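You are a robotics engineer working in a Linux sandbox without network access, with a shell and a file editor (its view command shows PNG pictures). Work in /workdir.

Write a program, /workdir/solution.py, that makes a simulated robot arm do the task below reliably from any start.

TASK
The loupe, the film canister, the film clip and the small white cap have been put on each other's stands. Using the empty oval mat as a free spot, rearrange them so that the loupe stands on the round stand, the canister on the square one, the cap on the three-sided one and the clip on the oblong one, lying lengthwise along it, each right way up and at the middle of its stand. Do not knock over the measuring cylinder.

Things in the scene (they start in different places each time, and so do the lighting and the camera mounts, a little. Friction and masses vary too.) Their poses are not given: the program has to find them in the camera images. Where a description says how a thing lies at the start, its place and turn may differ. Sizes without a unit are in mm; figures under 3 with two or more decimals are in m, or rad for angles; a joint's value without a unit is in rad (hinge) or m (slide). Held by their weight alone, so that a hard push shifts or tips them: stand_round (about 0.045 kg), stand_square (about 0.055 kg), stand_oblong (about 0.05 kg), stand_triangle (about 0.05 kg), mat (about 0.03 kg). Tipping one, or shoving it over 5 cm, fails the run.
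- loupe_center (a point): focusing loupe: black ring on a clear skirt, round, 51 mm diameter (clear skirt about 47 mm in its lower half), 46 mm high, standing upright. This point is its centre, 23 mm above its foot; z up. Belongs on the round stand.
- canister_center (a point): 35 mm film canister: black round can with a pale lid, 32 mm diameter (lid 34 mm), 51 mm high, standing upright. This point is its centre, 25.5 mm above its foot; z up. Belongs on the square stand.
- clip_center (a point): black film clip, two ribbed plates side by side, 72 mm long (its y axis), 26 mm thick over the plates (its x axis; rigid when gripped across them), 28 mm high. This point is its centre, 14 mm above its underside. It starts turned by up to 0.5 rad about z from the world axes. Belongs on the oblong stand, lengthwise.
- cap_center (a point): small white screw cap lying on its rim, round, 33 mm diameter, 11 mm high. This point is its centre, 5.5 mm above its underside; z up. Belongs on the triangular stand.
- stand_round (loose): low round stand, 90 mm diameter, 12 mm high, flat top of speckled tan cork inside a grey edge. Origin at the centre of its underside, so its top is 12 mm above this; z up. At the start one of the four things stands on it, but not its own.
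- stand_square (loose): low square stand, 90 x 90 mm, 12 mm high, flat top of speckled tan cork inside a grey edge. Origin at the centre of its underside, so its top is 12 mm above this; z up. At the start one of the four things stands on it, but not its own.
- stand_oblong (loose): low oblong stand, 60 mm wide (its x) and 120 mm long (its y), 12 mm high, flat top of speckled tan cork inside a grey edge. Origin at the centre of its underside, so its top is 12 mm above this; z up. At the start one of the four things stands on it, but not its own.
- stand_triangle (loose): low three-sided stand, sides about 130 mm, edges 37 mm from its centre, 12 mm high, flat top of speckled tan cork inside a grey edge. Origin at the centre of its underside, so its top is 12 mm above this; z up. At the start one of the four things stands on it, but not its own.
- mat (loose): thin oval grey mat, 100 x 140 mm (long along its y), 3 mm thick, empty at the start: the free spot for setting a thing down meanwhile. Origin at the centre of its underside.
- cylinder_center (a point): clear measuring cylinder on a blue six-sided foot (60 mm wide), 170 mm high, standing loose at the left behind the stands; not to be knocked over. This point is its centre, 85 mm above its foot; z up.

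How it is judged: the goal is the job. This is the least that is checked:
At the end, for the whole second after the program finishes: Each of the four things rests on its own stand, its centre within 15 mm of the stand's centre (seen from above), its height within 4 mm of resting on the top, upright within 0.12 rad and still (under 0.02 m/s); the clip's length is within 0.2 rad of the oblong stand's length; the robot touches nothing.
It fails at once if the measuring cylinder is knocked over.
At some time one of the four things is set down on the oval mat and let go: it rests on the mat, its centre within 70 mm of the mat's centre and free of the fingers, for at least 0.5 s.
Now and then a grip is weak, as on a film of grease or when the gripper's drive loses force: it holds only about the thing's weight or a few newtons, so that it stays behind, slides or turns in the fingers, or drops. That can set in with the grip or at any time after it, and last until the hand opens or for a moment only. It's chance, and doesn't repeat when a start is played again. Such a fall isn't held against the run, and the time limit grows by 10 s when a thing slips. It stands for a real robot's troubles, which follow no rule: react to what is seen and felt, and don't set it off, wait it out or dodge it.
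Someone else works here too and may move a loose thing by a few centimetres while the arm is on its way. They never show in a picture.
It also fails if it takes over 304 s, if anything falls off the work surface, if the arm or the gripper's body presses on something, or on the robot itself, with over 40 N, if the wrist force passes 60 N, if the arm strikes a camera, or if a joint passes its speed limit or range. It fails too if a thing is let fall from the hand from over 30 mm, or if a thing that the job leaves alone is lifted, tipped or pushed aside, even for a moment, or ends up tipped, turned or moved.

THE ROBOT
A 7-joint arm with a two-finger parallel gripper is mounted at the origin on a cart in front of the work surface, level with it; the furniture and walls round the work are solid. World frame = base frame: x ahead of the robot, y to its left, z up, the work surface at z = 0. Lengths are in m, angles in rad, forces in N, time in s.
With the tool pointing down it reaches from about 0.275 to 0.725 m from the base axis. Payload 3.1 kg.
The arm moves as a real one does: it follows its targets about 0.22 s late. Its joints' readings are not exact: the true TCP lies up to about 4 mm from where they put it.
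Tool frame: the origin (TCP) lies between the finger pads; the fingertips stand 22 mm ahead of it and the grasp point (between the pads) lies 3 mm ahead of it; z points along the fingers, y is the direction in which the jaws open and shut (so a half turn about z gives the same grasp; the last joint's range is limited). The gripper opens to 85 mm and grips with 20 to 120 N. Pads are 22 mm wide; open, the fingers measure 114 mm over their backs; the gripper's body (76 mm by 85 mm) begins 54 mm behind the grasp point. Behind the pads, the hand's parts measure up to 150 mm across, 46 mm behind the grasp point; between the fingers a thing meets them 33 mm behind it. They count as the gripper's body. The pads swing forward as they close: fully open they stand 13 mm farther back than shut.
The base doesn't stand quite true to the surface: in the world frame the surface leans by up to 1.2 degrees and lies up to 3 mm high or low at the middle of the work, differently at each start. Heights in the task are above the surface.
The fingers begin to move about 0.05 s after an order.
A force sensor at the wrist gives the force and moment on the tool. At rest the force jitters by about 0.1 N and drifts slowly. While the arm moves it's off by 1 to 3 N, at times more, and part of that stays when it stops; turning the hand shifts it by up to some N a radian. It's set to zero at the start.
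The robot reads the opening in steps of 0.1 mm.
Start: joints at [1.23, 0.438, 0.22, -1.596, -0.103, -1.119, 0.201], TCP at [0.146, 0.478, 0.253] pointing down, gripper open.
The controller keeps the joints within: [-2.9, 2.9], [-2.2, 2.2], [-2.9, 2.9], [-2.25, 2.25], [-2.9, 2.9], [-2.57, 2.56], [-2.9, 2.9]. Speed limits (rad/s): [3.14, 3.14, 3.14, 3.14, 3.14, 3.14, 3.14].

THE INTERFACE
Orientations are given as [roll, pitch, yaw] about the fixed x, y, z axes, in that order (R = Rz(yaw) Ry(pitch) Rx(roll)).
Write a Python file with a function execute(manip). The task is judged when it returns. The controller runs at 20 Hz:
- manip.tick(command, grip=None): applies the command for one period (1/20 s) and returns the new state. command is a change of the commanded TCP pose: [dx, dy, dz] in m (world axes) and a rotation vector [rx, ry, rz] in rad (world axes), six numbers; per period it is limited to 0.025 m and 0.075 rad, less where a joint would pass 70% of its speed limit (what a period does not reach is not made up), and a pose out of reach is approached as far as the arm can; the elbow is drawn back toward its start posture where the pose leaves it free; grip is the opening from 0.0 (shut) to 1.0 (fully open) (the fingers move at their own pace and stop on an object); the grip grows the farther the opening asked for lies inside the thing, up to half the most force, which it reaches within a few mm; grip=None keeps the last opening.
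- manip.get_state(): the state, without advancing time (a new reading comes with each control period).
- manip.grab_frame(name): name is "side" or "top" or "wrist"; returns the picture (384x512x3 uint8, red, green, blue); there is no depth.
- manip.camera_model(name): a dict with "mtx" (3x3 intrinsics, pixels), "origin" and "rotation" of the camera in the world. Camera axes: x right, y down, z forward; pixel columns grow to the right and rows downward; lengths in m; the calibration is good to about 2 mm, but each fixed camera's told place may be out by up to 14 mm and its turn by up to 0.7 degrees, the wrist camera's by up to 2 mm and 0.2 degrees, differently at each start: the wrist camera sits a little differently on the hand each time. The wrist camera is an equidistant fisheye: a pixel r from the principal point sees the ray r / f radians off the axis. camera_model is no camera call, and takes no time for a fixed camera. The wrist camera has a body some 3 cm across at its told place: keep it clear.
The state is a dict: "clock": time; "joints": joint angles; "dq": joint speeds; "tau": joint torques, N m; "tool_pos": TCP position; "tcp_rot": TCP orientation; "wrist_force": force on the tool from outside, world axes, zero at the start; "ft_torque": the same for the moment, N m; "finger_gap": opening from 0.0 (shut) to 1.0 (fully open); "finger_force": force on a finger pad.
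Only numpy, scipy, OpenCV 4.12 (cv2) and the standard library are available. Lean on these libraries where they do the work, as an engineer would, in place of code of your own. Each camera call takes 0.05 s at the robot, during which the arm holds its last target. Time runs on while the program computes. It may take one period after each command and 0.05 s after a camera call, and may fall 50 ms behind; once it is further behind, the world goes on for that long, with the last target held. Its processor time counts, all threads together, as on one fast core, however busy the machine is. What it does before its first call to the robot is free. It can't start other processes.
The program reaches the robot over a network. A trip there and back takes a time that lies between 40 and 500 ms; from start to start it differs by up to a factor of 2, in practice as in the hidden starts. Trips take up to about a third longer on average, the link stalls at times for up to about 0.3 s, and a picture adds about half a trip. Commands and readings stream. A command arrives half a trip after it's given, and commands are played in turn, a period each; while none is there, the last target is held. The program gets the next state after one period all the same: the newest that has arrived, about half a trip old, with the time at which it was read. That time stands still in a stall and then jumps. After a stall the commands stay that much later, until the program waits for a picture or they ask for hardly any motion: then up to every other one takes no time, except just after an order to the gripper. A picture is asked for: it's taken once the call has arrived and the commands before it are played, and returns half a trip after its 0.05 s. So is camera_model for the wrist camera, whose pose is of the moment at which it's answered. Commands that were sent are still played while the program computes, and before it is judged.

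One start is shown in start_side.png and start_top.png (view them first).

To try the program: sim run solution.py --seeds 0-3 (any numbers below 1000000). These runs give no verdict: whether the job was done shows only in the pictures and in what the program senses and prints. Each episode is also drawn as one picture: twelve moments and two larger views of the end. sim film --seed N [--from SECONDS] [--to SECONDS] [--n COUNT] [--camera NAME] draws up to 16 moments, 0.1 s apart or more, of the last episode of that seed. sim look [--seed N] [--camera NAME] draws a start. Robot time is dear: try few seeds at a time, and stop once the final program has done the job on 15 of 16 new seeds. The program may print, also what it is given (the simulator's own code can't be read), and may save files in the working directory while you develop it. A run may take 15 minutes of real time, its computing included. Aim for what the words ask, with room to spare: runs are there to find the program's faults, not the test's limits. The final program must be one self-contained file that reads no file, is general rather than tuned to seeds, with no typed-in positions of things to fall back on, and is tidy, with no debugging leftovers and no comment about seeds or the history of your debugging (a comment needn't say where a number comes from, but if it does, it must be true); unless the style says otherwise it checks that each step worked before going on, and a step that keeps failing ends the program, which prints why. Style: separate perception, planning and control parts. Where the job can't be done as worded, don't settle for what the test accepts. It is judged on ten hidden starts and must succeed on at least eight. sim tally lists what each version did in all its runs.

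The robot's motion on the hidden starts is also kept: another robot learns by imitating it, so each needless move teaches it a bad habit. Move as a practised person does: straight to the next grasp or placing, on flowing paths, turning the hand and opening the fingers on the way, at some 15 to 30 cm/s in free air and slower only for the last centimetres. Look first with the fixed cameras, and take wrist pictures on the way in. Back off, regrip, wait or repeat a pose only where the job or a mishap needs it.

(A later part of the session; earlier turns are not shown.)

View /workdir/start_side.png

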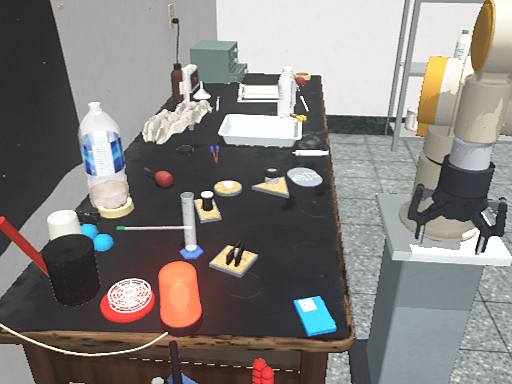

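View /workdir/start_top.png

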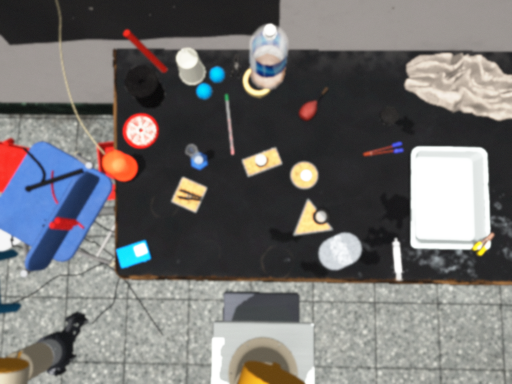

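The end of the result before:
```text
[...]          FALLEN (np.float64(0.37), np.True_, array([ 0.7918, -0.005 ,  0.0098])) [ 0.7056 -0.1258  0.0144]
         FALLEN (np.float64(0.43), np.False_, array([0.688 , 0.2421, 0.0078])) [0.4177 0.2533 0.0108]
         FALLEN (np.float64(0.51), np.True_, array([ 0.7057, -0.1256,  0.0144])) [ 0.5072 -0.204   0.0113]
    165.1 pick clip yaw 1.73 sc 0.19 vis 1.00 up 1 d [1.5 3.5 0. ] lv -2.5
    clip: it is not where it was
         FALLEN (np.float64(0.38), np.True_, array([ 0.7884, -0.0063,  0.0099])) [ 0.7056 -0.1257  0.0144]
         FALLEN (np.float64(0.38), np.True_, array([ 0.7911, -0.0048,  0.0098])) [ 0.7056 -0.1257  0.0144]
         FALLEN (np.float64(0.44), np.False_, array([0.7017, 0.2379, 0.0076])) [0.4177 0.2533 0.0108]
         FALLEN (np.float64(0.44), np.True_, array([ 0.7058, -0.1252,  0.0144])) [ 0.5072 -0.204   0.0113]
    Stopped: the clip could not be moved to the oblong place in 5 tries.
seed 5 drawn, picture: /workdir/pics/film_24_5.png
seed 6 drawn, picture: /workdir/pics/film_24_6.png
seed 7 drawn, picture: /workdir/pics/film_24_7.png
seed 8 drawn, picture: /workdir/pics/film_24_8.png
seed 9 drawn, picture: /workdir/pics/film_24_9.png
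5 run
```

```bash
cd /workdir; cat > t9.py <<'E'
import sys
exec(open('tl.py').read())
ims=[]
for f,i in eval(sys.argv[1]):
    r,S=load(f); v,sc,fo,held,_=S[i]; tr=Tracker(sc); tr.observe(v,fo,held)
    m=tr.match_thing(v,min(sc.things.values(),key=lambda t:flat_distance(t.pos,_[2])),.05); print(m.score,m.thing.pos,sc.floor(m.thing.pos),fo and sc.places[fo].depth_inside(m.thing.pos))
    F=ThingFinder(v,sc,m.thing,.02,.0008)
    ims+=[crop(v,[]),crop(v,[m.thing]+([sc.places[fo]] if fo else [])),cv2.resize(np.uint8(np.dstack([F.gains[...,0]*.5+.5,F.gains[...,1]*.5+.5,np.hypot(F.gains[...,2],F.gains[...,3])]).clip(0,1)*255),(500,480))]
sheet(ims,6)
E
python3 t9.py "[('4108204',8),('4108204',2),('4136232',6),('4136232',10),('4108204',9),('4108204',0)]"
```

View /workdir/d/m.png

```text
0.18523869731011255 [ 0.7081 -0.1243  0.0144] 0.0003747428881904838 0.04896272277832031
0.3676770290342889 [0.6881 0.1763 0.03  ] 0.007028056073081188 0.021233891373505863
0.7661256028618372 [ 0.5351 -0.327   0.0262] 0.0007129556678753743 -0.003713641189308339
0.33923213700578714 [0.4647 0.1955 0.034 ] 0.008477003743801772 0.04359239196777344
0.5359703961735175 [0.4991 0.037  0.0368] 0.011257883817273853 None
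0.42620353722800774 [0.4193 0.2553 0.0248] 0.010758106939538482 0.04245379353455013
```

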